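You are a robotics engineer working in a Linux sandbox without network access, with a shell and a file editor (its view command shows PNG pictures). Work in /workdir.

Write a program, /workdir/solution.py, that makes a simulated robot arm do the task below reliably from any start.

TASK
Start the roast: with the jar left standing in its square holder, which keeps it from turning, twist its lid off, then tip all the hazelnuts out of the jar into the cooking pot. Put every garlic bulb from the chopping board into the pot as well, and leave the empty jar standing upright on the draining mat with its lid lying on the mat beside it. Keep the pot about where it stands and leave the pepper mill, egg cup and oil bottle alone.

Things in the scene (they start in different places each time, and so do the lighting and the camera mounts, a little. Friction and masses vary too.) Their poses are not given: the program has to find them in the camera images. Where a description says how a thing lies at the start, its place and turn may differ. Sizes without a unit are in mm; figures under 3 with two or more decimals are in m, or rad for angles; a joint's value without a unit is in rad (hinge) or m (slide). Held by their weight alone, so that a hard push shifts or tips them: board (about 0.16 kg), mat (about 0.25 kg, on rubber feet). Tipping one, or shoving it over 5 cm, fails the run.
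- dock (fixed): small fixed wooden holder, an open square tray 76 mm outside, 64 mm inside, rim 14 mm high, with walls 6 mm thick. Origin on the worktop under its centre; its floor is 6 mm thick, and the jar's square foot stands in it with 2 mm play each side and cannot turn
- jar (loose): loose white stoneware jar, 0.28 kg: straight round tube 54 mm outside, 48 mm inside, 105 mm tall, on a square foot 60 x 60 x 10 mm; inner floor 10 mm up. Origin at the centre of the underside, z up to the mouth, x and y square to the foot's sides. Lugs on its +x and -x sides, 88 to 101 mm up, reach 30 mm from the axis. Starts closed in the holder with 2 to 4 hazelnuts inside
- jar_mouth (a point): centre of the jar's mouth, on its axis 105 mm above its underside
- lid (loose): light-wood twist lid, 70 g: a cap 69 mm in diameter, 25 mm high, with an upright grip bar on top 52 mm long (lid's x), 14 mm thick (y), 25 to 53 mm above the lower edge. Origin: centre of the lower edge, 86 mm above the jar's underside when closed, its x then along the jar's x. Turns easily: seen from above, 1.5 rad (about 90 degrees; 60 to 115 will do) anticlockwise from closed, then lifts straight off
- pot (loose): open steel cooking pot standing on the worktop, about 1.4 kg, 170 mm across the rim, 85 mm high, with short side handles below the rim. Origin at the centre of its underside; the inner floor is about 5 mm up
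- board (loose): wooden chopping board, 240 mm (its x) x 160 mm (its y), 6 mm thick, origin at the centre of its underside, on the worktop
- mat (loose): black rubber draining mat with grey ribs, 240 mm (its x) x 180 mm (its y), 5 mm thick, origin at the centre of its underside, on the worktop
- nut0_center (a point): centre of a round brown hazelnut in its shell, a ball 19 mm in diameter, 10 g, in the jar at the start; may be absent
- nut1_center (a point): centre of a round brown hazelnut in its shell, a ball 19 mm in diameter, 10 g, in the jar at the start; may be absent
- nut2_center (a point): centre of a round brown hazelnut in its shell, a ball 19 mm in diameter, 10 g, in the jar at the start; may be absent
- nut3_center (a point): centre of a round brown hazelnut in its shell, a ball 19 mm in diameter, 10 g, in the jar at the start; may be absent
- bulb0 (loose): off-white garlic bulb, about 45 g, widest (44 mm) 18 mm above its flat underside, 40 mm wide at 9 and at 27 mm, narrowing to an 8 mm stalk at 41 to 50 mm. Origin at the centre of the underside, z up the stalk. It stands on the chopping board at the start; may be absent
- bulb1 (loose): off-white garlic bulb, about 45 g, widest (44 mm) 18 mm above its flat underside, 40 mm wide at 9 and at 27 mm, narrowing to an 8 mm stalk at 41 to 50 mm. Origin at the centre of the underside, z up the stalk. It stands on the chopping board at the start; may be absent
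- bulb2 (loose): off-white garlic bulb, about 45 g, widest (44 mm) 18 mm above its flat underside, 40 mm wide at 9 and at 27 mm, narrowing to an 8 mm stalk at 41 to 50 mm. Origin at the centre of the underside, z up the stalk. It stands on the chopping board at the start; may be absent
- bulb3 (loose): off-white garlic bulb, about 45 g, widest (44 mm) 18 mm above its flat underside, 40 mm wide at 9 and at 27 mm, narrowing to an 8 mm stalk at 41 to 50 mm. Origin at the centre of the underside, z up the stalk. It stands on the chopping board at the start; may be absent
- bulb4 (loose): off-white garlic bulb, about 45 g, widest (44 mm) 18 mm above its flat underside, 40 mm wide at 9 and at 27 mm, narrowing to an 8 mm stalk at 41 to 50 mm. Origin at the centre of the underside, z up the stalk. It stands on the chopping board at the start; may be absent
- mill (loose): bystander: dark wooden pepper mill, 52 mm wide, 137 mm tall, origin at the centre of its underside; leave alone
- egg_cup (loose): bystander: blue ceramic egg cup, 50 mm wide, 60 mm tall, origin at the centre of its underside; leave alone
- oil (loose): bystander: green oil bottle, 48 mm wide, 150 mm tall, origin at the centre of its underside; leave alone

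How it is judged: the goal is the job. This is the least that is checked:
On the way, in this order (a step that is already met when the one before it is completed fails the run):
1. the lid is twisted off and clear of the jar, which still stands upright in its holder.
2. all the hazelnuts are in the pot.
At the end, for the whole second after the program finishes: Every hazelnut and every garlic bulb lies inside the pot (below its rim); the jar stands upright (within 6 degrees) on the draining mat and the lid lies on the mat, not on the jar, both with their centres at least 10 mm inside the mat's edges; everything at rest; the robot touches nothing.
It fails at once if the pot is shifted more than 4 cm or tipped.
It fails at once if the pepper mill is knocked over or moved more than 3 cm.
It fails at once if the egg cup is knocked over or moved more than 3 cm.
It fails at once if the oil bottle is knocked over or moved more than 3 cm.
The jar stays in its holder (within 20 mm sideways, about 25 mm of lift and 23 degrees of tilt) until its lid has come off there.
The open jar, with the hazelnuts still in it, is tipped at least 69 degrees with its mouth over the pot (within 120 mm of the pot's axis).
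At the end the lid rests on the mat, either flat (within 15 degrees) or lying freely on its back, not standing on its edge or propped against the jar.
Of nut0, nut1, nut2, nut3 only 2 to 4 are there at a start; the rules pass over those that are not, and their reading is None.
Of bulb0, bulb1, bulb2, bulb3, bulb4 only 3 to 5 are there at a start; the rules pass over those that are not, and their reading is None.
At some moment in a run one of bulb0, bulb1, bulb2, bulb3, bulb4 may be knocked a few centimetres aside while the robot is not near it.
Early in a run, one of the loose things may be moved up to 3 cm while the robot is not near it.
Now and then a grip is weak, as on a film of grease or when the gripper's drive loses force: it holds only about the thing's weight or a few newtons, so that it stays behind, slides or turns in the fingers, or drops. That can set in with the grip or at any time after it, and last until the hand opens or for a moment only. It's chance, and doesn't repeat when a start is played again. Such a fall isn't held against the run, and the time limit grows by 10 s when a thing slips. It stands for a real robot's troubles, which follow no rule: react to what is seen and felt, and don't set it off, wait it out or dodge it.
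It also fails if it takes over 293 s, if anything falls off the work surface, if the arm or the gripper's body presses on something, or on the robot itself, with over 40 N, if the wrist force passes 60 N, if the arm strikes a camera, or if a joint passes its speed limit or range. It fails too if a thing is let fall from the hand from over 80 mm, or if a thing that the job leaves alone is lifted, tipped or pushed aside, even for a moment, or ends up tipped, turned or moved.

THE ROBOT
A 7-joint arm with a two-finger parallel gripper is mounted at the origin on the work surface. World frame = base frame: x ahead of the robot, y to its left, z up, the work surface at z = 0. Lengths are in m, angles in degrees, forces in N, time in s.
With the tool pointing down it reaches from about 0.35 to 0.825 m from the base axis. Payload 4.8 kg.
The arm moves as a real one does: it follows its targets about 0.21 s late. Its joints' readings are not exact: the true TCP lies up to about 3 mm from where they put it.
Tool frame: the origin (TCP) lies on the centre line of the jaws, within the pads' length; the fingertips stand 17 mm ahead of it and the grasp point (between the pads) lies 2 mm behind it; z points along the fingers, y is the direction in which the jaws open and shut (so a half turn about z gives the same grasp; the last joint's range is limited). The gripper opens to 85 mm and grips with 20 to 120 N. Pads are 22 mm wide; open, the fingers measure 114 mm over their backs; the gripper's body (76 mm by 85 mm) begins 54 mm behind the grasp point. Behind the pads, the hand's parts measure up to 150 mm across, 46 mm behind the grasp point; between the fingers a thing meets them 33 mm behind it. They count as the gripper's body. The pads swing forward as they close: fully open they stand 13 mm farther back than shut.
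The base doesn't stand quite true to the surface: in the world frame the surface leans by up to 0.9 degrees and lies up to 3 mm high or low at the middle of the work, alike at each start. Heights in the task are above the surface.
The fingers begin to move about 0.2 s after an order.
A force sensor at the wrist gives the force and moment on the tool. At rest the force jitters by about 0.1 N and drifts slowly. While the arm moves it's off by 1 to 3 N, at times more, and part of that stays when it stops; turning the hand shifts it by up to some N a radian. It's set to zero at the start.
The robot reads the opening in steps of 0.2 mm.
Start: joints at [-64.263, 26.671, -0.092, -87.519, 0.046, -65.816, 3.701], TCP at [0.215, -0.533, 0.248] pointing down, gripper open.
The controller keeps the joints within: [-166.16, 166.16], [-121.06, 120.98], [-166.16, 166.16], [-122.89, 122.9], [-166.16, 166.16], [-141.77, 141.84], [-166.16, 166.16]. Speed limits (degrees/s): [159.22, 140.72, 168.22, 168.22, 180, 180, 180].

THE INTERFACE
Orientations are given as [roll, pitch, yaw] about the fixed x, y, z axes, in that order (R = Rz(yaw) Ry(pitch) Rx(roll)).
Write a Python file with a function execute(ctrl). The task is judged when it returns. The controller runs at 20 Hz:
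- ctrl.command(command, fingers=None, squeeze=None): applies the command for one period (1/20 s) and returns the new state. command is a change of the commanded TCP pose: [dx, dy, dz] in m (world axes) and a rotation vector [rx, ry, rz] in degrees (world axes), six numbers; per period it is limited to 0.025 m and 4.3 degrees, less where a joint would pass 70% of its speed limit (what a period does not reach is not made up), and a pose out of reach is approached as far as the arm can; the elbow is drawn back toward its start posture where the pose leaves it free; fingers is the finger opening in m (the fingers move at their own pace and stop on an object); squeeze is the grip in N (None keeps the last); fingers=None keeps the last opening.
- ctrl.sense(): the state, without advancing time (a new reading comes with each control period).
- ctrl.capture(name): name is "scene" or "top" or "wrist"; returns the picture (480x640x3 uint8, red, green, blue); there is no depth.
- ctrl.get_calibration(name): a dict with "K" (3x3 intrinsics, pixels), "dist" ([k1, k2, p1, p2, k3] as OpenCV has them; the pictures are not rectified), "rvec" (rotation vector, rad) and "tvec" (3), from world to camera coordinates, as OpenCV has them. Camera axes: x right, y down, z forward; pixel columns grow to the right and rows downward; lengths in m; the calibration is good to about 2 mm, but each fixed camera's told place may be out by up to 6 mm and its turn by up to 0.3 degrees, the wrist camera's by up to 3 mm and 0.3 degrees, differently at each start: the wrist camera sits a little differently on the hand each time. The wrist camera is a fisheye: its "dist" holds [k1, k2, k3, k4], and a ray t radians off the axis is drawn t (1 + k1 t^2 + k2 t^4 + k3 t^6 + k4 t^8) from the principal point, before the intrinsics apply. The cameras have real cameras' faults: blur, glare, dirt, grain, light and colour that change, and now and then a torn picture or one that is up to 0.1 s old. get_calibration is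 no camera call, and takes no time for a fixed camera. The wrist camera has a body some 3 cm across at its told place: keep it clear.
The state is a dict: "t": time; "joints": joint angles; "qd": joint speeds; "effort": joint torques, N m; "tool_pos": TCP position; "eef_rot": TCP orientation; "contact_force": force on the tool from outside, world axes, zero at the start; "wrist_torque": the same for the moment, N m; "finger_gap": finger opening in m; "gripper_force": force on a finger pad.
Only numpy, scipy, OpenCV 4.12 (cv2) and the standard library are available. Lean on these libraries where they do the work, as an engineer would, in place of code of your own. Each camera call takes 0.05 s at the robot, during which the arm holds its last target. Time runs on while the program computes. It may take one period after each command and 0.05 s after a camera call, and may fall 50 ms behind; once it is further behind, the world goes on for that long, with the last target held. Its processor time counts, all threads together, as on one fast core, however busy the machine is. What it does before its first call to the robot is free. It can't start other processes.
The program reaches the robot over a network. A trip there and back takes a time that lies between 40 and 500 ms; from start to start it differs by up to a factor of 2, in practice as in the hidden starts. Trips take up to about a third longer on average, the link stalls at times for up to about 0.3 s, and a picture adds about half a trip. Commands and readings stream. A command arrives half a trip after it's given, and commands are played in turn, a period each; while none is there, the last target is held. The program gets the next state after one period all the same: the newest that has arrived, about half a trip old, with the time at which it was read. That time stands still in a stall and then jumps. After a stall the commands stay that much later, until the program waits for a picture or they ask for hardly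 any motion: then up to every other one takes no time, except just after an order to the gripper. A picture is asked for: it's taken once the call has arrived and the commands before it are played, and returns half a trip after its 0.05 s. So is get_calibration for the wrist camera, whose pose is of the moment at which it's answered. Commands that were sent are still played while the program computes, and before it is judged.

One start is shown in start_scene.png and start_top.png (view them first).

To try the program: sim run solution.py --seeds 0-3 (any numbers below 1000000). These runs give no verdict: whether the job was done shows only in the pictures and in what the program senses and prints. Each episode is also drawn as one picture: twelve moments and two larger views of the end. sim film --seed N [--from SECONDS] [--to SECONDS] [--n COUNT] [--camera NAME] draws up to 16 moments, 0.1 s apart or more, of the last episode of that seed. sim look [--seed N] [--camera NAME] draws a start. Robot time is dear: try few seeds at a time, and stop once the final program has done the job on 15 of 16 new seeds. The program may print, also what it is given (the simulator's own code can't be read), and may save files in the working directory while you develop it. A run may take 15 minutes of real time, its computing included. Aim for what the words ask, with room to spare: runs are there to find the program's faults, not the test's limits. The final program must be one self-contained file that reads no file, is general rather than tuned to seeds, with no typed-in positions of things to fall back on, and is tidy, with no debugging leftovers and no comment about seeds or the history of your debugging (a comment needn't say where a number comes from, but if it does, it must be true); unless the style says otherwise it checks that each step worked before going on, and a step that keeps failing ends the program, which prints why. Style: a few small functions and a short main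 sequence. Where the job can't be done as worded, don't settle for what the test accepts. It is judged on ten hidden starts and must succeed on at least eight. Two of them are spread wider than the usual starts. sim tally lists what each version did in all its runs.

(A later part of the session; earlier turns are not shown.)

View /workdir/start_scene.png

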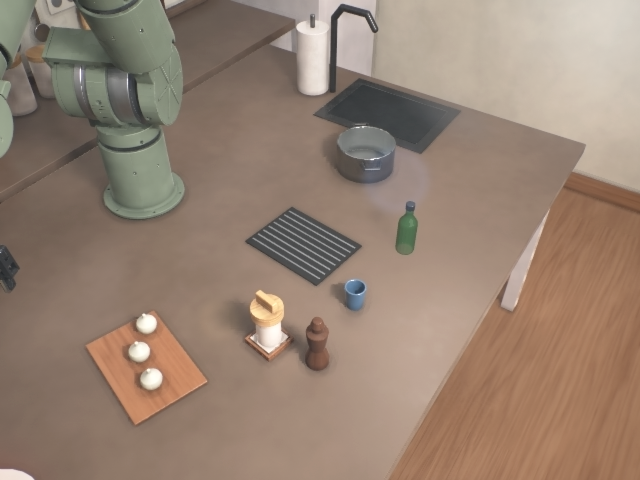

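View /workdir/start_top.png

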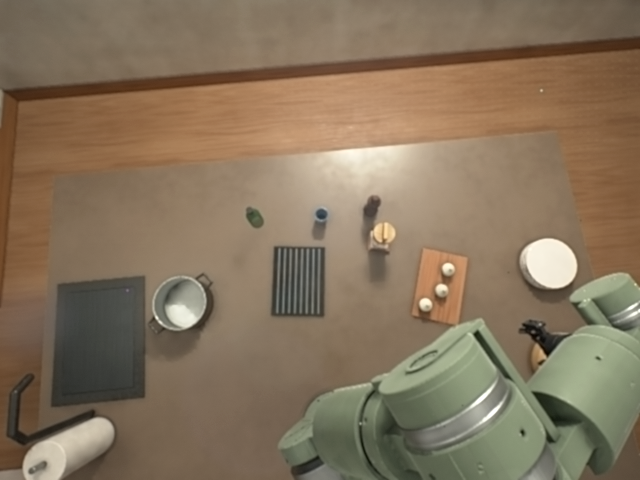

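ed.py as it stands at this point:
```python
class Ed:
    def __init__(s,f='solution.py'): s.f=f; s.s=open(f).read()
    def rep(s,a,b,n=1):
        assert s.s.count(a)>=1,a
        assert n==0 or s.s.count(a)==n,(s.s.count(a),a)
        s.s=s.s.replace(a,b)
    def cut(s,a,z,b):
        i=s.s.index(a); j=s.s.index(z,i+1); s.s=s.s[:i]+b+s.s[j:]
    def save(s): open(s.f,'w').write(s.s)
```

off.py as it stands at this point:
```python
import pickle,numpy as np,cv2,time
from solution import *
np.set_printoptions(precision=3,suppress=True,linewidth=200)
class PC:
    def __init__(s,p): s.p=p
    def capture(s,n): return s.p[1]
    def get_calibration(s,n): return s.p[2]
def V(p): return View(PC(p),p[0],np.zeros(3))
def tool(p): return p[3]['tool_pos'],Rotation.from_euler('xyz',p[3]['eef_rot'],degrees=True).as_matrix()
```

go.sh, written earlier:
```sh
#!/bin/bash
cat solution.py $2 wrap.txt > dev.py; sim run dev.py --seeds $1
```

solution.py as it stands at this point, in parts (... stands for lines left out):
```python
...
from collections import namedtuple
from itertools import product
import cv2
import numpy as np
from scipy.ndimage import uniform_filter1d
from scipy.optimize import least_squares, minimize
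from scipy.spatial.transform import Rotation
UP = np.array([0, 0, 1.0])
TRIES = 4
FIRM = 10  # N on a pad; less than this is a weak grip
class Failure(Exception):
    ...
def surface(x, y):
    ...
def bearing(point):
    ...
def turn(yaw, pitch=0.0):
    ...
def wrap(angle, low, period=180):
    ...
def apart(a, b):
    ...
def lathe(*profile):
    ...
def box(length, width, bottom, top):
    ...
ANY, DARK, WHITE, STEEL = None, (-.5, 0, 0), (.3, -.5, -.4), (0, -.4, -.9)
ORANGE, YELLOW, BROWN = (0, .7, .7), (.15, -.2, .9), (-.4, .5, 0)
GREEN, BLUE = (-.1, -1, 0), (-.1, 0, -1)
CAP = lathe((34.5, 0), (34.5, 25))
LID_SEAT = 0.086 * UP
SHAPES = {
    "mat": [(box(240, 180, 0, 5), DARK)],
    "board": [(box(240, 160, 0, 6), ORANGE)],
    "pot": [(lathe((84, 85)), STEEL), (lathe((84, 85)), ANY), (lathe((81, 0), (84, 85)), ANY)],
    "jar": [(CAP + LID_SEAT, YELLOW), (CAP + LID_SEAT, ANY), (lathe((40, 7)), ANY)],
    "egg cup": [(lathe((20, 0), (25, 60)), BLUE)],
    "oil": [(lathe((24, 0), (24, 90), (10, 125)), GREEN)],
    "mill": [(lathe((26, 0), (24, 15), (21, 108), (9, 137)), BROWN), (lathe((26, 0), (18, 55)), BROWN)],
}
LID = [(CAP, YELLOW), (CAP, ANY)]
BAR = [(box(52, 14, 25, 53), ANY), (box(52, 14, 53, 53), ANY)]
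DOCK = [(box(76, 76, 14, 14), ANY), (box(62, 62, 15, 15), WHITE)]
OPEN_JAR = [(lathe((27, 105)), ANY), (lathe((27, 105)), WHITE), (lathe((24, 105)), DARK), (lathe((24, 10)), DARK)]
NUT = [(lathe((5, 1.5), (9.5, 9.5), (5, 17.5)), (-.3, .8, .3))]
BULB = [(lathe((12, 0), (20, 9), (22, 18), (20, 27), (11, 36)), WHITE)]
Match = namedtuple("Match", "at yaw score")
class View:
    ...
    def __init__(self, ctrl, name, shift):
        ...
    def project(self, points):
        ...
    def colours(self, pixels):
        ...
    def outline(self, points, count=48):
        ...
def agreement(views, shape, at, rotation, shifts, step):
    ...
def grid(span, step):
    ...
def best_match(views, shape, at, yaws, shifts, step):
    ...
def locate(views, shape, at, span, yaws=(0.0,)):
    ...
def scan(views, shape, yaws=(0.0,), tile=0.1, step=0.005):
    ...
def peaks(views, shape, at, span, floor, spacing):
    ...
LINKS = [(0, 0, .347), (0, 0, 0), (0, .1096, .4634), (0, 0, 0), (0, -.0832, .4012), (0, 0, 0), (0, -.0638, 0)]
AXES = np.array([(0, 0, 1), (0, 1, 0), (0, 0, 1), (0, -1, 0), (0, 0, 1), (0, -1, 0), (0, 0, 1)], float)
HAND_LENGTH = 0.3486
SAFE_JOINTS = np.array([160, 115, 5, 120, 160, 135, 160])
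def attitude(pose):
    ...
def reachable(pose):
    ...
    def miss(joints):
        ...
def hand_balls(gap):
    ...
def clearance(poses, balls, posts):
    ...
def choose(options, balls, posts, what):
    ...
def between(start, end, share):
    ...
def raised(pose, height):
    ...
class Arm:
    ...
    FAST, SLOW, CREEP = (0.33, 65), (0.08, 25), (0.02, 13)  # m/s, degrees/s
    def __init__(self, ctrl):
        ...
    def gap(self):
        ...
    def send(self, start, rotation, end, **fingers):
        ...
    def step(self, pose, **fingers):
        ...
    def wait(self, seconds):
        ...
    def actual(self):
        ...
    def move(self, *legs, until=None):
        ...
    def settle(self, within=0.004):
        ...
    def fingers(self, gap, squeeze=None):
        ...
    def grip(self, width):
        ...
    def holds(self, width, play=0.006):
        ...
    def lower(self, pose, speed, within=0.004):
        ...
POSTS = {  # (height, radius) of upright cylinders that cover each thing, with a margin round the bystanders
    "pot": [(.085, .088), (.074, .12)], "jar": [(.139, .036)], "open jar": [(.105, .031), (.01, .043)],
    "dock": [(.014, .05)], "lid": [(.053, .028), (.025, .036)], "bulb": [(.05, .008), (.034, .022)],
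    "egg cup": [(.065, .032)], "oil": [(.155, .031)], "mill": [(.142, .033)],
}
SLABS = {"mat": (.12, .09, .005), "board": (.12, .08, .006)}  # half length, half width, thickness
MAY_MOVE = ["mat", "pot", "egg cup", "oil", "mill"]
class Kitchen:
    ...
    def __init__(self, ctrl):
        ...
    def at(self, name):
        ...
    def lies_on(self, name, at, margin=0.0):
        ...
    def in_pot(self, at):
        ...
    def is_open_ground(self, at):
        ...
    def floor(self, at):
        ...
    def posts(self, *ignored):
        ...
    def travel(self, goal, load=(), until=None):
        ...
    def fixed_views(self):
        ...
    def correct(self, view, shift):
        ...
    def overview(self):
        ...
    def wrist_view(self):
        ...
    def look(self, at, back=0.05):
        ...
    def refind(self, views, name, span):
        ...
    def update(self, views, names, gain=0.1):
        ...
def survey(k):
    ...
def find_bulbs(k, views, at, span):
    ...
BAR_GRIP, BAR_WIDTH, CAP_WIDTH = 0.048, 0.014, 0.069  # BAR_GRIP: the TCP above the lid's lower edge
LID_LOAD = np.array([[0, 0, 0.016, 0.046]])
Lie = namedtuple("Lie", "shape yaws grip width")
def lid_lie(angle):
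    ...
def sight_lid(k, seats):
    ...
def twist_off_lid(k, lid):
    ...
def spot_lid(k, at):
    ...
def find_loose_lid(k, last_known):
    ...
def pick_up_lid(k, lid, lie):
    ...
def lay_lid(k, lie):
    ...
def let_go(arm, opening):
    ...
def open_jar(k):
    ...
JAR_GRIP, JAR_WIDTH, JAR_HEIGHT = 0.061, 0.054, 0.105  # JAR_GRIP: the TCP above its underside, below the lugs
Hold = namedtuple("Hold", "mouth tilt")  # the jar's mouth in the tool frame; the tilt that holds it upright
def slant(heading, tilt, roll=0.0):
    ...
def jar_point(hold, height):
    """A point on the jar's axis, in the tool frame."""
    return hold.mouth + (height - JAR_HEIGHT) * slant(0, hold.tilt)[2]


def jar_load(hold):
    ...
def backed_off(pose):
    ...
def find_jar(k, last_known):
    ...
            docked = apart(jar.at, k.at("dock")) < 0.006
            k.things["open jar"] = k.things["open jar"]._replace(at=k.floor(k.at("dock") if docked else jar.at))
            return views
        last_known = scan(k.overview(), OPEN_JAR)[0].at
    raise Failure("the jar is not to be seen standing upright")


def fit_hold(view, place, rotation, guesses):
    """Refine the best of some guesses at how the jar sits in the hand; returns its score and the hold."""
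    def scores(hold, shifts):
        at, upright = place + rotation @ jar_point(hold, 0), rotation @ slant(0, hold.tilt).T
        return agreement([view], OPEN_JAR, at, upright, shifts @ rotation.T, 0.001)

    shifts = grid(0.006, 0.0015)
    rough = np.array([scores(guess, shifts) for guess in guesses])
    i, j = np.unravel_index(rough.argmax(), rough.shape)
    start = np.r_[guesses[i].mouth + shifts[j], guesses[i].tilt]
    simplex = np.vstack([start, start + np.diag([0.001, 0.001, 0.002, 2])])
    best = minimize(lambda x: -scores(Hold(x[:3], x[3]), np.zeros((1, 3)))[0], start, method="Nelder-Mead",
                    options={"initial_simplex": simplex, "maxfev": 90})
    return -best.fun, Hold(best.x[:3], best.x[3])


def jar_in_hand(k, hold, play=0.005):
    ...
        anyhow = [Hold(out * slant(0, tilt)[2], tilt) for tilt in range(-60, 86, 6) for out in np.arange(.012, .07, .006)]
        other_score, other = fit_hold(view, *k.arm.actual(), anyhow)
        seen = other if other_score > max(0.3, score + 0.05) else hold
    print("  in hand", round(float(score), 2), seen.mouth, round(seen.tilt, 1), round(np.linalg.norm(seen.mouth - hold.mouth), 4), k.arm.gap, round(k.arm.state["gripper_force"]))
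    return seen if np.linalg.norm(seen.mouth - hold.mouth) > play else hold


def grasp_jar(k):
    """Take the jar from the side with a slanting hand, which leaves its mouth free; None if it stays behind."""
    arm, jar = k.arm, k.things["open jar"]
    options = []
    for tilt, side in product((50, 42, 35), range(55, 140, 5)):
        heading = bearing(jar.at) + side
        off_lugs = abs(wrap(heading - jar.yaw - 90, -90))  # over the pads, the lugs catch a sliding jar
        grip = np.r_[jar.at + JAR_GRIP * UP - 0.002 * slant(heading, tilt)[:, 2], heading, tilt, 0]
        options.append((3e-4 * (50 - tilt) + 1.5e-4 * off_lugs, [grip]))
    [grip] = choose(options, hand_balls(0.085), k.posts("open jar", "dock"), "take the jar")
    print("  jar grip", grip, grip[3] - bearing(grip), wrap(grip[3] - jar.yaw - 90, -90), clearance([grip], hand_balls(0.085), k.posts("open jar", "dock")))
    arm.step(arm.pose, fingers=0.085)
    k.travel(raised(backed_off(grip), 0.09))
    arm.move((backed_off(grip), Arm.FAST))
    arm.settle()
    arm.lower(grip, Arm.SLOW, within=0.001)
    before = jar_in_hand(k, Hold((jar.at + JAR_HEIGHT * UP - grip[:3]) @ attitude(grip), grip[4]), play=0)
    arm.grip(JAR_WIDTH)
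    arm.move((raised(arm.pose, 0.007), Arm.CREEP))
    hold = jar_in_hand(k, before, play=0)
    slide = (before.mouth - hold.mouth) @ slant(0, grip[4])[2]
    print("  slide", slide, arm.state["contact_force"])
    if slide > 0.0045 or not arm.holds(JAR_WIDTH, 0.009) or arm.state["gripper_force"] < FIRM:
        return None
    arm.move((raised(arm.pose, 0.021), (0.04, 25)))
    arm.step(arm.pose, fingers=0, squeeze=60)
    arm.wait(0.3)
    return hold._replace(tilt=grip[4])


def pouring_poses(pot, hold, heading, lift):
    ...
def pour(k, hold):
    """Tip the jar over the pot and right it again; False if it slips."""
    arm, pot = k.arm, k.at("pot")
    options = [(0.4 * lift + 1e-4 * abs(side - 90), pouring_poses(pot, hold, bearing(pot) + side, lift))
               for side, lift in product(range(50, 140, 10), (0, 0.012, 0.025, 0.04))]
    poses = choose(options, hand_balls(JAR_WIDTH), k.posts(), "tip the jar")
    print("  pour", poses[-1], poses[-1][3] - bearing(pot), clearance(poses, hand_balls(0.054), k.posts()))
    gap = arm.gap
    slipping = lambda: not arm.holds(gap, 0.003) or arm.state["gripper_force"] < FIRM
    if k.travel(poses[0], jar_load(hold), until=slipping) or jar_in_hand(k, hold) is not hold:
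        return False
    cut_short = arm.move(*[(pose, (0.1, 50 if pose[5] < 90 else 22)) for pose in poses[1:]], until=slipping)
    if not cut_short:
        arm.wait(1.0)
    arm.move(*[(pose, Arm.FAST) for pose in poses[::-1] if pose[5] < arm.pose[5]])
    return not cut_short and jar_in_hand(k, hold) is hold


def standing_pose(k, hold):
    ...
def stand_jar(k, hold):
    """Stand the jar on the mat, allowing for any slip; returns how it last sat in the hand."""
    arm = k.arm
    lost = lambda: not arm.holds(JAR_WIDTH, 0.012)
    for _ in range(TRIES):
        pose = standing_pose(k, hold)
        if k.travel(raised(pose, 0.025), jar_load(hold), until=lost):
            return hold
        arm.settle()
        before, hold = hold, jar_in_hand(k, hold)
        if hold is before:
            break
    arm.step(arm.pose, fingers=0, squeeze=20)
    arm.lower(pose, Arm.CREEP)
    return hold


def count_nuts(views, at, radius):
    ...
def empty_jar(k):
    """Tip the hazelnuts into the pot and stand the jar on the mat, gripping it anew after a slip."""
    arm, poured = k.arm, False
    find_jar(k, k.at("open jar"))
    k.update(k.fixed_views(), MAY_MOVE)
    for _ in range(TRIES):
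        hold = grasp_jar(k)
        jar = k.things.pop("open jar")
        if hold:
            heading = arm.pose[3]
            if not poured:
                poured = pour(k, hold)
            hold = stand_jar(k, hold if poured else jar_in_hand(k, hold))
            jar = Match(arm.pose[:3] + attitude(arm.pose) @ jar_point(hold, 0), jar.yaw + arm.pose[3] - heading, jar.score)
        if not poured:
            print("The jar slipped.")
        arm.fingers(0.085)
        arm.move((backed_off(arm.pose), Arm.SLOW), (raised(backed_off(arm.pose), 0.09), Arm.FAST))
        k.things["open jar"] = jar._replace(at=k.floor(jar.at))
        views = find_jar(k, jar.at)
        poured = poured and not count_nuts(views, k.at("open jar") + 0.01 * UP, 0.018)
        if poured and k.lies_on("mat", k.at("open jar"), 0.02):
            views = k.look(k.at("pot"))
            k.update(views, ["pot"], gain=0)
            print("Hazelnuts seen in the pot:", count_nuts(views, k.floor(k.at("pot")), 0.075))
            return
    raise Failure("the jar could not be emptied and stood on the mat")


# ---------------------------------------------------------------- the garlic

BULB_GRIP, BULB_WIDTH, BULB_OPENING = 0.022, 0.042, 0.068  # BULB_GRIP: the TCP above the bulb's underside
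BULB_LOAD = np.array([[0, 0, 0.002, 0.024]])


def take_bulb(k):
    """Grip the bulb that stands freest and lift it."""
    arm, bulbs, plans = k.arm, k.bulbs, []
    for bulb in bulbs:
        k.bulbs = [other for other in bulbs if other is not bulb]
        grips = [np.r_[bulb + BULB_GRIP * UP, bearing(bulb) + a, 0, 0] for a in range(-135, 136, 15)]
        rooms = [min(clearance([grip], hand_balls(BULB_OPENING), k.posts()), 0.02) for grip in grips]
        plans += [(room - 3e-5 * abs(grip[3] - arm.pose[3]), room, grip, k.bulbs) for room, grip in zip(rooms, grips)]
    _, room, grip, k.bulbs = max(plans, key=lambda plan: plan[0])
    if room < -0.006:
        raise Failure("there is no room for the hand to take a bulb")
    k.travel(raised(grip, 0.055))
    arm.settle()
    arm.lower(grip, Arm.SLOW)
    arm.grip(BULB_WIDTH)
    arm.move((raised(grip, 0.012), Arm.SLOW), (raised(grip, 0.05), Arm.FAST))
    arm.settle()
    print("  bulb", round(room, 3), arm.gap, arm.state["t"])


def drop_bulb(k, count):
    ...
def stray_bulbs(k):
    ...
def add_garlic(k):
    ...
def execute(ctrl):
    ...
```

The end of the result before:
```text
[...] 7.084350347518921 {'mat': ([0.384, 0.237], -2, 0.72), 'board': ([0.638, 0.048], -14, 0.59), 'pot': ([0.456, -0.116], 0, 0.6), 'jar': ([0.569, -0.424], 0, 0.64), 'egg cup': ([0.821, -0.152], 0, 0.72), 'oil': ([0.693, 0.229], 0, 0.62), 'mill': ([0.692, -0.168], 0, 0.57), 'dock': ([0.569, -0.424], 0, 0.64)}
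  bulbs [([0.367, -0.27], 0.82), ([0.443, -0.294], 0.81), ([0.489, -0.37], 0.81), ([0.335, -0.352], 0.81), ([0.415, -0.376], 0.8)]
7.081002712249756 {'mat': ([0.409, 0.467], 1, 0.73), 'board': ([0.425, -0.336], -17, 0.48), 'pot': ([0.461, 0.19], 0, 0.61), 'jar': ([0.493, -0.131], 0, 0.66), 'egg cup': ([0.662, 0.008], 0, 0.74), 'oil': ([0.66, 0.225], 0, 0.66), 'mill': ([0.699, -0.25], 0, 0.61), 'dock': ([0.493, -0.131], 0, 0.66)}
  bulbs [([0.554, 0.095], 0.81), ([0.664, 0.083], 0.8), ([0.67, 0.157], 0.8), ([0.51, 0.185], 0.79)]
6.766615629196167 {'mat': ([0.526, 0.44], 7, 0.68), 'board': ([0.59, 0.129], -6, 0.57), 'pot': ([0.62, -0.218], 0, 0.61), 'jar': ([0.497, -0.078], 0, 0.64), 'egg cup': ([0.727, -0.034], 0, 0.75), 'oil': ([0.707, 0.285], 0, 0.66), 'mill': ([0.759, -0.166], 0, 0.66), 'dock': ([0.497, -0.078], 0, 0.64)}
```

```bash
cd /workdir; cat > edit3.py <<'E'
from ed import Ed
e=Ed()
e.rep('(84, 85)','(83, 85)',0); e.rep('(81, 0)','(80, 0)')
e.cut('def fit_hold(','def grasp_jar','''def measure_hold(k, hold):
    """How the jar is seen to sit in the hand, and whether that is clearly not as `hold` has it."""
    view, (place, rotation) = k.wrist_view(), k.arm.actual()

    def scores(guess, shifts=np.zeros((1, 3))):
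        at, upright = place + rotation @ jar_point(guess, 0), rotation @ slant(0, guess.tilt).T
        return agreement([view], OPEN_JAR, at, upright, shifts @ rotation.T, 0.001)

    def refine(guesses, shifts=grid(0.006, 0.0015)):
        rough = np.array([scores(guess, shifts) for guess in guesses])
        i, j = np.unravel_index(rough.argmax(), rough.shape)
        start = np.r_[guesses[i].mouth + shifts[j], guesses[i].tilt]
        steps = {"initial_simplex": np.vstack([start, start + np.diag([0.001, 0.001, 0.002, 2])]), "maxfev": 90}
        best = minimize(lambda x: -scores(Hold(x[:3], x[3]))[0], start, method="Nelder-Mead", options=steps)
        return -best.fun, Hold(best.x[:3], best.x[3])

    axis = slant(0, hold.tilt)[2]
    score, seen = refine([Hold(hold.mouth + s * axis, hold.tilt + a) for s in np.arange(-.009, .007, .003) for a in (-4, 0, 4)])
    if score < 0.28:
        score, seen = refine([Hold(s * slant(0, a)[2], a) for a in range(-60, 86, 6) for s in np.arange(.012, .07, .006)])
    print("  in hand", round(float(score), 2), round(float(scores(hold)[0]), 2), seen.mouth, round(seen.tilt, 1), round(np.linalg.norm(seen.mouth - hold.mouth), 4), k.arm.gap, round(k.arm.state["gripper_force"]))
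    if score < max(0.27, scores(hold)[0] + 0.05):
        return hold, False
    return seen, np.linalg.norm(seen.mouth - hold.mouth) > 0.005 and score > scores(hold)[0] + 0.12


def jar_grip(k):
    """A grip from the side with a slanting hand, which leaves the jar's mouth free."""
    jar, options = k.things["open jar"], []
    for tilt, side in product((50, 42, 35), range(55, 140, 5)):
        heading = bearing(jar.at) + side
        off_lugs = abs(wrap(heading - jar.yaw - 90, -90))  # over the pads, the lugs catch a sliding jar
        grip = np.r_[jar.at + JAR_GRIP * UP - 0.002 * slant(heading, tilt)[:, 2], heading, tilt, 0]
        options.append((3e-4 * (50 - tilt) + 1.5e-4 * off_lugs, [grip]))
    return choose(options, hand_balls(0.085), k.posts("open jar", "dock"), "take the jar")[0]


''')
e.cut('def grasp_jar','    print("  jar grip"','''def grasp_jar(k):
    """Grip and lift the jar; returns how it sits in the hand, or None if it stays behind."""
    arm, jar, grip = k.arm, k.things["open jar"], jar_grip(k)
''')
e.rep('before = jar_in_hand(k, Hold((jar.at + JAR_HEIGHT * UP - grip[:3]) @ attitude(grip), grip[4]), play=0)','before, _ = measure_hold(k, Hold((jar.at + JAR_HEIGHT * UP - grip[:3]) @ attitude(grip), grip[4]))')
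e.rep('hold = jar_in_hand(k, before, play=0)','hold, _ = measure_hold(k, before)')
e.rep('    return hold._replace(tilt=grip[4])','    return hold')
e.cut('def pour(','    print("  pour"','''def pouring_plan(k, hold):
    pot = k.at("pot")
    options = [(0.4 * lift + 1e-4 * abs(side - 90), pouring_poses(pot, hold, bearing(pot) + side, lift))
               for side, lift in product(range(50, 140, 10), (0, 0.012, 0.025, 0.04))]
    return choose(options, hand_balls(JAR_WIDTH), k.posts(), "tip the jar")


def pour(k, hold):
    """Tip the jar over the pot and right it again; False if the grip gives way."""
    arm, pot, poses = k.arm, k.at("pot"), pouring_plan(k, hold)
''')
e.rep('or jar_in_hand(k, hold) is not hold:','or measure_hold(k, hold)[1]:')
e.rep('return not cut_short and jar_in_hand(k, hold) is hold','return not cut_short')
e.rep('''        before, hold = hold, jar_in_hand(k, hold)
        if hold is before:
            break''','''        hold, slipped = measure_hold(k, hold)
        if not slipped:
            break''')
e.rep('''            if not poured:
                poured = pour(k, hold)
            hold = stand_jar(k, hold if poured else jar_in_hand(k, hold))''','''            if not poured:
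                tipped = pour(k, hold)
                hold, slipped = measure_hold(k, hold)
                poured = tipped and not slipped
            hold = stand_jar(k, hold)''')
e.save()
E
python3 edit3.py; cat > t4.py <<'E'
from off import *
import sys
rng=np.random.default_rng(int(sys.argv[1]))
class A: pose=np.zeros(6); gap=.068
def rect(p,yaw,h): return np.array([p[:2]+(turn(yaw)@[x*h[0],y*h[1],0])[:2] for x in np.linspace(-1,1,9) for y in np.linspace(-1,1,7)])
def layout():
    while True:
        T={};pts=[]
        for n,c in (('oil',(.72,.21)),('egg cup',(.72,.01)),('mill',(.71,-.2))):
            p=surface(c[0]+rng.uniform(-.06,.06),c[1]+rng.uniform(-.05,.05)); T[n]=Match(p,0,1); pts.append((p[None,:2],.045))
        for n in rng.permutation(['mat','board','pot','open jar']):
            for _ in range(60):
                p=surface(rng.uniform(.37,.65),rng.uniform(-.5,.5)); yaw=rng.uniform(-35,35)*(.3 if n=='mat' else 1)
                if not .41<np.hypot(*p[:2])<.74: continue
                q,r=(rect(p,yaw,SLABS[n]),.005) if n in SLABS else (p[None,:2],.11 if n=='pot' else .055)
                if all(np.linalg.norm(q[:,None]-a[None],axis=2).min()>r+b for a,b in pts): T[str(n)]=Match(p,yaw,1); pts.append((q,r)); break
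        if len(T)==7: return T
for it in range(60):
    k=Kitchen.__new__(Kitchen); k.arm=A(); k.things=layout(); k.things['dock']=k.things['open jar']; b=k.things['board']; k.bulbs=[]
    for _ in range(200):
        p=b.at+turn(b.yaw)@[rng.uniform(-.095,.095),rng.uniform(-.052,.052),.006]
        if len(k.bulbs)<5 and all(apart(p,o)>.07 for o in k.bulbs): k.bulbs.append(p)
    m=k.things['mat']; k.things['lid']=Match(m.at+turn(m.yaw)@[-.06,0,.005],0,1); k.things['open jar']=k.things['open jar']._replace(at=k.at('dock')+.006*UP)
    out=[];t=time.time()
    try:
        g=jar_grip(k); out+=[clearance([g],hand_balls(.085),k.posts('open jar','dock'))]; j=k.things.pop('open jar')
        h=Hold((j.at+.105*UP-g[:3])@attitude(g),g[4]); P=pouring_plan(k,h); out+=[clearance(P,hand_balls(.054),k.posts())]
        s=standing_pose(k,h); out+=[clearance([s],np.vstack([hand_balls(.085),jar_load(h)]),k.posts())]
        k.things['open jar']=Match(s[:3]+attitude(s)@jar_point(h,0),0,1)
        B=k.bulbs;k.bulbs=[]
        out+=[min(max(clearance([np.r_[x+.022*UP,bearing(x)+a,0,0]],hand_balls(.068),k.posts()) for a in range(-135,136,15)) for x in B)]
        p=k.at('pot'); out+=[min(max(clearance([np.r_[p+turn(o)@[.042,0,.072],o+a,0,0]],hand_balls(.056),k.posts('pot')) for a in (0,180) if abs(wrap(o+a-bearing(p),-180,360))<150) for o in bearing(p)+72*np.arange(5))]
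        if min(out)<.012 or g[4]<50: print(it,np.round(out,3),g[4],round(g[3]-bearing(g)),round(P[-1][2],3),round(time.time()-t,1))
    except Failure as f: print(it,f,out,{n:m.at[:2] for n,m in k.things.items()})
E
for i in 1 2 3; do OMP_NUM_THREADS=1 python3 t4.py $i > o$i.txt 2>&1 & done; wait; cat o[123].txt
```

```text
1 [0.018 0.033 0.038 0.029 0.083] 35.0 90 0.188 0.2
9 [0.005 0.033 0.036 0.035 0.072] 35.0 55 0.19 0.2
12 [0.062 0.026 0.042 0.009 0.12 ] 50.0 100 0.16 0.2
25 [0.016 0.033 0.042 0.064 0.082] 35.0 55 0.19 0.3
31 [0.021 0.033 0.042 0.105 0.09 ] 35.0 105 0.187 0.2
38 there is no room for the hand to stand the jar on the mat [np.float64(0.1407675345268414), np.float64(0.025984052490397053)] {'oil': array([0.772, 0.19 ]), 'egg cup': array([0.766, 0.059]), 'mill': array([ 0.743, -0.21 ]), 'pot': array([ 0.535, -0.09 ]), 'mat': array([ 0.465, -0.432]), 'board': array([ 0.393, -0.465]), 'dock': array([0.495, 0.312]), 'lid': array([ 0.405, -0.432])}
39 [0.018 0.033 0.042 0.069 0.08 ] 35.0 55 0.187 0.1
43 [0.126 0.026 0.039 0.01  0.144] 50.0 55 0.16 0.2
45 [0.03  0.033 0.039 0.092 0.019] 35.0 55 0.19 0.1
46 [0.014 0.033 0.042 0.094 0.072] 35.0 65 0.189 0.2
47 [0.018 0.033 0.042 0.08  0.087] 35.0 125 0.187 0.2
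50 [0.079 0.026 0.03  0.01  0.092] 50.0 130 0.162 0.2
51 there is no room for the hand to stand the jar on the mat [np.float64(0.18073834494107383), np.float64(0.02598405249039711)] {'oil': array([0.711, 0.212]), 'egg cup': array([0.754, 0.049]), 'mill': array([ 0.73 , -0.229]), 'board': array([0.411, 0.013]), 'pot': array([ 0.402, -0.424]), 'mat': array([0.425, 0.012]), 'dock': array([0.442, 0.396]), 'lid': array([0.365, 0.007])}
56 [0.019 0.033 0.036 0.197 0.093] 35.0 80 0.19 0.2
56 [0.022 0.033 0.042 0.067 0.107] 35.0 55 0.19 0.1
59 [0.017 0.033 0.041 0.011 0.044] 35.0 115 0.189 0.2
2 [0.005 0.033 0.038 0.125 0.079] 35.0 55 0.19 0.1
10 [0.014 0.032 0.037 0.271 0.044] 35.0 75 0.191 0.1
13 [0.009 0.033 0.042 0.031 0.094] 35.0 80 0.189 0.2
17 there is no room for the hand to stand the jar on the mat [np.float64(0.07623040116763918), np.float64(0.02598405249039708)] {'oil': array([0.743, 0.216]), 'egg cup': array([0.704, 0.034]), 'mill': array([ 0.745, -0.24 ]), 'pot': array([0.399, 0.234]), 'mat': array([ 0.433, -0.147]), 'board': array([ 0.509, -0.175]), 'dock': array([ 0.637, -0.339]), 'lid': array([ 0.373, -0.151])}
33 there is no room for the hand to stand the jar on the mat [np.float64(0.10610336260422255), np.float64(0.025984052490397026)] {'oil': array([0.699, 0.235]), 'egg cup': array([ 0.662, -0.002]), 'mill': array([ 0.731, -0.166]), 'mat': array([ 0.469, -0.285]), 'pot': array([0.567, 0.462]), 'board': array([ 0.517, -0.299]), 'dock': array([0.391, 0.245]), 'lid': array([ 0.409, -0.283])}
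34 [0.017 0.033 0.042 0.136 0.03 ] 35.0 60 0.19 0.2
37 [ 0.139  0.026  0.031 -0.01   0.052] 50.0 55 0.161 0.2
39 [0.03  0.026 0.036 0.01  0.1  ] 50.0 85 0.16 0.2
42 [0.109 0.026 0.031 0.011 0.104] 50.0 55 0.16 0.2
44 [0.023 0.031 0.036 0.044 0.234] 42.0 100 0.176 0.2
52 [0.01  0.033 0.036 0.085 0.088] 35.0 130 0.187 0.3
```

```bash
cd /workdir; cat > edit4.py <<'E'
from ed import Ed
e=Ed()
e.cut('def take_bulb(','    k.travel(raised(grip, 0.055))','''def take_bulb(k):
    """Grip the bulb that stands freest and lift it."""
    arm, posts = k.arm, k.posts()
    bulb = max(k.bulbs, key=lambda at: min(apart(at, post) - post[3] for post in posts if apart(at, post) > 0))
    k.bulbs = [other for other in k.bulbs if other is not bulb]
    options = [(3e-5 * abs(side) + 6e-4 * tilt, [np.r_[bulb + BULB_GRIP * UP, bearing(bulb) + side, tilt, 0]])
               for side, tilt in product(range(-135, 136, 15), (0, 20))]
    [grip] = choose(options, hand_balls(BULB_OPENING), k.posts(), "take a bulb")
    room = clearance([grip], hand_balls(BULB_OPENING), k.posts())
''')
e.rep('round(room, 3), arm.gap','round(room, 3), grip[4], arm.gap')
e.save()
E
python3 edit4.py; time ./go.sh 104-107 > out1.txt; grep -v "found\|update.*\[ *-\?0\.00\?[0-9]* \+-\?0\.00\?[0-9]* " out1.txt | cut -c1-250
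```

```text
seed 104: ran (162.07 s, 4.83 s of it while the program computed)
  peaks (forces smoothed over 0.04 s; joint_speed as a share of its limit): {'wrist_N': 24.8, 'joint_speed': 0.45}
  printed:
    REC /workdir/d/r1799222258619.pkl
      bulbs [([0.468, 0.17], 0.79), ([0.54, 0.25], 0.78), ([0.466, 0.242], 0.78), ([0.392, 0.238], 0.77)]
      lid fits Match(at=array([ 0.4505, -0.1185,  0.0825]), yaw=0.0, score=np.float32(0.64509046)) Match(at=array([ 0.4485, -0.126 ,  0.0825]), yaw=0.0, score=np.float32(0.5690409)) [-0.001  -0.0037  0.    ]
      bar Match(at=array([ 0.4495, -0.1228,  0.0825]), yaw=np.float64(-21.333333333333332), score=np.float32(0.48332006)) Match(at=array([ 0.4485, -0.1248, -0.0035]), yaw=np.float64(-21.666666666666664), score=np.float32(0.35129356)) -15.214665111629
      lid weight 0.49321189127663534 twist 87.66666666666667
      update mat [ 0.  0. -0.] 0.74 0.74
      update egg cup [ 0.     0.001 -0.   ] 0.73 0.73
      update oil [-0.     0.001 -0.   ] 0.69 0.69
      update mill [ 0.    -0.001  0.   ] 0.62 0.62
      spot lid Match(at=array([ 0.4574, -0.4368,  0.0002]), yaw=0.0, score=np.float32(0.7712163)) 0.048
      jar Match(at=array([ 0.452 , -0.1233,  0.0025]), yaw=0.0, score=np.float32(0.568669)) [ 0.0025 -0.001   0.006 ]
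      update mat [-0.  0. -0.] 0.72 0.72
      update egg cup [ 0.  0. -0.] 0.73 0.73
      update oil [-0.     0.001 -0.   ] 0.69 0.69
      update mill [0. 0. 0.] 0.61 0.61
      jar grip [ 0.449  -0.1237  0.0648 69.7853 50.      0.    ] 85.18777968174945 1.4520015550367589 0.16384503778411194
      in hand 0.49 0.07 [ 0.0367 -0.0006 -0.026 ] 49.5 0.003 0.085002 0
      in hand 0.49 0.45 [ 0.0373 -0.0007 -0.0261] 49.1 0.0006 0.052266 22
      slide 0.0 [ 0.4992  3.155  -3.3894]
      pour [  0.3539   0.491    0.1657 138.1564  66.5115 160.    ] 90.0 0.026549022895727654
      in hand 0.4 0.39 [ 0.0367 -0.0009 -0.0255] 49.2 0.0005 0.051522 69
      in hand 0.4 0.39 [ 0.0368 -0.001  -0.026 ] 49.3 0.0004 0.051522 69
      in hand 0.46 0.45 [ 0.0368 -0.0007 -0.0262] 48.9 0.0003 0.051522 69
      jar Match(at=array([ 0.5775, -0.4405,  0.0008]), yaw=0.0, score=np.float32(0.3918501)) [ 0.001  -0.0045 -0.0027]
      nuts [0.3, 0.3, 0.26, 0.23]
      nuts [0.65, 0.58, 0.56, 0.53]
    Hazelnuts seen in the pot: 4
      bulbs [([0.546, 0.252], 0.71), ([0.394, 0.238], 0.67), ([0.51, 0.226], 0.67), ([0.47, 0.17], 0.65), ([0.604, 0.236], 0.22)]
      bulb 0.029 0.0 0.042036 101.6583
      bulbs [([0.546, 0.25], 0.71), ([0.51, 0.224], 0.66), ([0.47, 0.168], 0.65), ([0.604, 0.234], 0.22)]
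      bulb 0.03 0.0 0.042036 113.7917
      bulbs [([0.546, 0.252], 0.69), ([0.51, 0.226], 0.68), ([0.602, 0.238], 0.22)]
      bulb 0.022 0.0 0.042036 131.0917
      bulbs [([0.508, 0.224], 0.72), ([0.602, 0.242], 0.22)]
      bulb 0.069 0.0 0.042036 144.175
      bulbs [([0.604, 0.238], 0.22)]
      strays [([0.53, -0.436], 0.3), ([0.694, 0.044], 0.25), ([0.658, 0.26], 0.23), ([0.666, 0.248], 0.21)]
    Bulbs put in the pot: 4
    Done.
seed 105: ran (193.69 s, 5.08 s of it while the program computed)
  peaks (forces smoothed over 0.04 s; joint_speed as a share of its limit): {'wrist_N': 24.49, 'joint_speed': 0.57}
  printed:
    REC /workdir/d/r1799222258684.pkl
      bulbs [([0.515, 0.157], 0.79), ([0.585, 0.177], 0.76), ([0.565, 0.249], 0.76), ([0.649, 0.215], 0.75), ([0.471, 0.219], 0.73)]
      lid fits Match(at=array([0.4165, 0.375 , 0.0844]), yaw=0.0, score=np.float32(0.44192713)) Match(at=array([0.423 , 0.3775, 0.0844]), yaw=0.0, score=np.float32(0.5116199)) [0.0033 0.0013 0.    ]
      bar Match(at=array([0.4202, 0.3757, 0.0844]), yaw=np.float64(-0.6666666666666666), score=np.float32(0.502415)) Match(at=array([ 0.4177,  0.3767, -0.0017]), yaw=np.float64(-0.33333333333333326), score=np.float32(0.3634559)) 41.871997798621315
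      lid weight 0.9370874783421994 twist 88.33333333333334
      update mat [ 0.  0. -0.] 0.75 0.75
      update pot [ 0.    -0.001 -0.   ] 0.5 0.5
      update egg cup [ 0.    -0.001  0.   ] 0.75 0.75
      update oil [0. 0. 0.] 0.68 0.68
      update mill [0. 0. 0.] 0.64 0.64
      spot lid Match(at=array([ 0.4295, -0.0629,  0.0016]), yaw=0.0, score=np.float32(0.7428516)) 0.048
      jar Match(at=array([0.4207, 0.3777, 0.0043]), yaw=0.0, score=np.float32(0.45244563)) [0.001  0.0015 0.006 ]
      update mat [ 0.     0.001 -0.   ] 0.74 0.74
      update egg cup [ 0.    -0.001  0.   ] 0.75 0.75
      update oil [-0.  0.  0.] 0.68 0.68
      update mill [0. 0. 0.] 0.65 0.65
      jar grip [ 0.4199  0.3747  0.0666 96.872  50.      0.    ] 55.127762194664214 7.205331131954651 0.07415411003421495
      in hand 0.42 0.03 [ 0.0364 -0.0015 -0.025 ] 49.6 0.0034 0.085002 0
      in hand 0.49 0.46 [ 0.0358 -0.0009 -0.0244] 49.5 0.001 0.053196 21
      slide 0.0 [-0.7457 -3.5601 -4.8045]
      pour [  0.4746  -0.3718   0.1621  45.9456  66.3932 160.    ] 90.0 0.026232442397829143
      in hand 0.44 0.32 [ 0.0363 -0.0004 -0.0238] 49.7 0.0017 0.05208 66
      in hand 0.43 0.3 [ 0.0357 -0.0002 -0.0247] 48.5 0.0015 0.051893999999999996 63
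      in hand 0.48 0.48 [ 0.0355 -0.0001 -0.0247] 48.2 0.0001 0.051893999999999996 63
      jar Match(at=array([ 0.5485, -0.0605,  0.0022]), yaw=0.0, score=np.float32(0.37948382)) [ 0.0015 -0.004  -0.0027]
      nuts [0.27, 0.24, 0.22, 0.2]
      nuts [0.71, 0.64, 0.6, 0.58, 0.26, 0.26, 0.25, 0.25, 0.22, 0.21]
    Hazelnuts seen in the pot: 4
      bulbs [([0.471, 0.209], 0.78), ([0.513, 0.149], 0.78), ([0.561, 0.241], 0.77), ([0.539, 0.189], 0.76), ([0.645, 0.207], 0.71), ([0.427, 0.359], 0.3), ([0.589, 0.195], 0.22)]
      bulb 0.038 0.0 0.042036 107.225
      bulbs [([0.471, 0.209], 0.78), ([0.515, 0.149], 0.77), ([0.561, 0.241], 0.75), ([0.539, 0.189], 0.73), ([0.427, 0.359], 0.31)]
      bulb 0.026 0.0 0.042036 124.625
      bulbs [([0.515, 0.149], 0.78), ([0.561, 0.241], 0.75), ([0.539, 0.189], 0.72), ([0.427, 0.359], 0.3)]
      bulb 0.025 0.0 0.042036 141.6917
      bulbs [([0.515, 0.149], 0.76), ([0.539, 0.189], 0.73), ([0.427, 0.359], 0.31)]
      bulb 0.025 0.0 0.042036 159.4583
      bulbs [([0.539, 0.189], 0.73), ([0.427, 0.359], 0.32)]
      bulb 0.105 0.0 0.042036 176.9167
      bulbs [([0.427, 0.359], 0.32)]
      strays [([0.426, 0.372], 0.29), ([0.394, -0.116], 0.27), ([0.354, -0.472], 0.27), ([0.402, -0.116], 0.27)]
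    Bulbs put in the pot: 5
    Done.
seed 106: ran (145.44 s, 5.67 s of it while the program computed)
  peaks (forces smoothed over 0.04 s; joint_speed as a share of its limit): {'wrist_N': 26.0, 'joint_speed': 0.38}
  printed:
    REC /workdir/d/r1799222258621.pkl
      bulbs [([0.493, 0.068], 0.71), ([0.567, 0.092], 0.69), ([0.423, 0.098], 0.69), ([0.537, 0.202], 0.23), ([0.501, 0.2], 0.22), ([0.589, 0.182], 0.21)]
      lid fits Match(at=array([ 0.5045, -0.2005,  0.0824]), yaw=0.0, score=np.float32(0.5582981)) Match(at=array([ 0.5035, -0.2055,  0.0824]), yaw=0.0, score=np.float32(0.5966713)) [-0.0005 -0.0025  0.    ]
      bar Match(at=array([ 0.5035, -0.203 ,  0.0824]), yaw=np.float64(-2.6666666666666665), score=np.float32(0.49652636)) Match(at=array([ 0.5035, -0.206 , -0.0036]), yaw=np.float64(-1.9999999999999998), score=np.float32(0.38429427)) -21.938480467706
      lid weight 0.5807515577563903 twist 88.66666666666666
      update mat [0.    0.001 0.   ] 0.58 0.58
      update egg cup [ 0.    -0.001  0.   ] 0.71 0.71
      update oil [ 0.    -0.001  0.   ] 0.61 0.61
      update mill [ 0.     0.001 -0.   ] 0.36 0.36
      spot lid Match(at=array([ 0.455 , -0.394 ,  0.0004]), yaw=0.0, score=np.float32(0.7978873)) 0.048
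      jar Match(at=array([ 0.5065, -0.205 ,  0.0024]), yaw=0.0, score=np.float32(0.46686345)) [ 0.0025 -0.002   0.006 ]
      update mat [0. 0. 0.] 0.59 0.59
      update pot [0. 0. 0.] 0.63 0.63
      update mill [-0.  0. -0.] 0.66 0.66
      jar grip [ 0.5039 -0.2045  0.0647 88.0615 50.      0.    ] 110.15166878142045 0.06151953229351648 0.07871981453066638
      in hand 0.54 0.08 [ 0.0364  0.0002 -0.0265] 49.4 0.0027 0.085002 0
      in hand 0.5 0.49 [ 0.0366 -0.0002 -0.027 ] 49.3 0.0007 0.052266 22
      slide 0.0 [-0.6404 -2.1868 -4.363 ]
      pour [  0.4516   0.3794   0.1654 123.7687  66.591  160.    ] 90.0 0.026777511386541556
      in hand 0.47 0.46 [ 0.0362  0.     -0.0264] 49.2 0.0002 0.051522 69
      in hand 0.49 0.48 [ 0.0363  0.0001 -0.0269] 49.1 0.0004 0.051522 70
      in hand 0.51 0.49 [ 0.0362 -0.0002 -0.027 ] 49.0 0.0006 0.051522 70
      jar Match(at=array([ 0.5725, -0.4138,  0.0009]), yaw=0.0, score=np.float32(0.40868807)) [ 0.0005 -0.005  -0.0027]
      nuts [0.26, 0.24, 0.24]
      nuts [0.75, 0.74, 0.71, 0.71, 0.3, 0.3, 0.26, 0.23, 0.23]
    Hazelnuts seen in the pot: 4
      bulbs [([0.571, 0.09], 0.69), ([0.495, 0.068], 0.68), ([0.493, 0.122], 0.65)]
      bulb 0.028 0.0 0.042036 99.8583
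      bulbs [([0.495, 0.066], 0.74), ([0.493, 0.122], 0.69), ([0.545, 0.202], 0.2)]
      bulb 0.026 0.0 0.042036 115.475
      bulbs [([0.493, 0.124], 0.71), ([0.545, 0.204], 0.2)]
      bulb 0.033 0.0 0.042036 130.775
      bulbs [([0.547, 0.202], 0.21)]
      strays [([0.718, -0.104], 0.31), ([0.534, 0.204], 0.26), ([0.602, -0.452], 0.26), ([0.586, -0.468], 0.24)]
    Bulbs put in the pot: 3
    Done.
seed 107: ran (147.92 s, 4.61 s of it while the program computed)
  peaks (forces smoothed over 0.04 s; joint_speed as a share of its limit): {'wrist_N': 18.21, 'joint_speed': 0.49}
  printed:
    REC /workdir/d/r1799222258622.pkl
      bulbs [([0.513, -0.092], 0.82), ([0.567, -0.01], 0.81), ([0.633, -0.056], 0.79), ([0.459, 0.044], 0.23), ([0.511, 0.052], 0.21), ([0.643, -0.13], 0.21), ([0.671, 0.022], 0.2)]
      lid fits Match(at=array([0.407 , 0.3395, 0.0841]), yaw=0.0, score=np.float32(0.6032437)) Match(at=array([0.4105, 0.3385, 0.0841]), yaw=0.0, score=np.float32(0.61246693)) [ 0.0018 -0.0005  0.    ]
      bar Match(at=array([0.4082, 0.339 , 0.0841]), yaw=np.float64(12.666666666666666), score=np.float32(0.396059)) Match(at=array([ 0.4102,  0.3385, -0.0019]), yaw=np.float64(15.0), score=np.float32(0.35157448)) 39.670879634473295
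      lid weight 0.7209748871461608 twist 90.33333333333334
      update mat [-0.001  0.     0.   ] 0.76 0.76
      update pot [ 0.  0. -0.] 0.69 0.69
      update egg cup [-0.001  0.     0.   ] 0.78 0.78
      update oil [-0.  0.  0.] 0.75 0.75
      update mill [ 0.     0.001 -0.   ] 0.67 0.67
      spot lid Match(at=array([0.3611, 0.1417, 0.0021]), yaw=0.0, score=np.float32(0.7850665)) 0.048
      jar Match(at=array([0.4102, 0.3405, 0.0041]), yaw=0.0, score=np.float32(0.5082113)) [0.0015 0.0015 0.006 ]
      update mat [-0.001  0.     0.   ] 0.76 0.76
      update pot [ 0.  0. -0.] 0.69 0.69
      update egg cup [-0.001  0.     0.   ] 0.78 0.78
      update oil [-0.  0.  0.] 0.74 0.74
      update mill [ 0.     0.001 -0.   ] 0.67 0.67
      jar grip [  0.4091   0.3375   0.0664 104.6709  50.       0.    ] 65.14999904491984 -0.3291203655267054 0.09127350816362409
      in hand 0.5 0.02 [ 0.0358  0.0001 -0.0243] 49.6 0.0029 0.085002 0
      in hand 0.5 0.49 [ 0.0357 -0.0004 -0.0243] 49.4 0.0005 0.052266 22
      slide 0.0 [-1.6121  2.8586 -3.405 ]
      pour [  0.6059  -0.2609   0.1635  61.2949  66.4336 160.    ] 90.0 0.027480801792991467
      in hand 0.43 0.41 [ 0.0357  0.0001 -0.0232] 49.8 0.0011 0.051522 69
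      in hand 0.46 0.45 [ 0.035  -0.0003 -0.0227] 49.2 0.0019 0.051522 70
      in hand 0.49 0.48 [ 0.0355 -0.0001 -0.0242] 49.3 0.0004 0.051522 70
      jar Match(at=array([0.4794, 0.1553, 0.0027]), yaw=0.0, score=np.float32(0.37956524)) [ 0.002  -0.001  -0.0027]
      nuts [0.28, 0.25, 0.21]
      nuts [0.77, 0.73, 0.7, 0.69, 0.29, 0.24, 0.22, 0.2]
    Hazelnuts seen in the pot: 4
      bulbs [([0.631, -0.05], 0.78), ([0.588, 0.032], 0.76), ([0.511, -0.086], 0.74), ([0.673, -0.008], 0.24), ([0.491, 0.046], 0.21)]
      bulb 0.061 0.0 0.042036 99.7583
      bulbs [([0.629, -0.05], 0.77), ([0.586, 0.032], 0.74), ([0.673, -0.012], 0.23), ([0.479, 0.044], 0.21)]
      bulb 0.026 0.0 0.042036 115.4583
      bulbs [([0.588, 0.032], 0.75), ([0.671, -0.008], 0.26), ([0.483, 0.044], 0.21)]
      bulb 0.073 0.0 0.042036 130.0167
      bulbs [([0.671, -0.008], 0.26), ([0.481, 0.044], 0.21)]
      strays [([0.454, 0.26], 0.29), ([0.31, -0.456], 0.26), ([0.406, 0.388], 0.25), ([0.338, -0.444], 0.24)]
    Bulbs put in the pot: 3
    Done.
seed 104 drawn, picture: /workdir/pics/film_28_104.png
seed 105 drawn, picture: /workdir/pics/film_28_105.png
seed 106 drawn, picture: /workdir/pics/film_28_106.png
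seed 107 drawn, picture: /workdir/pics/film_28_107.png
4 run

real	6m56.191s
user	0m0.069s
sys	0m0.017s
```

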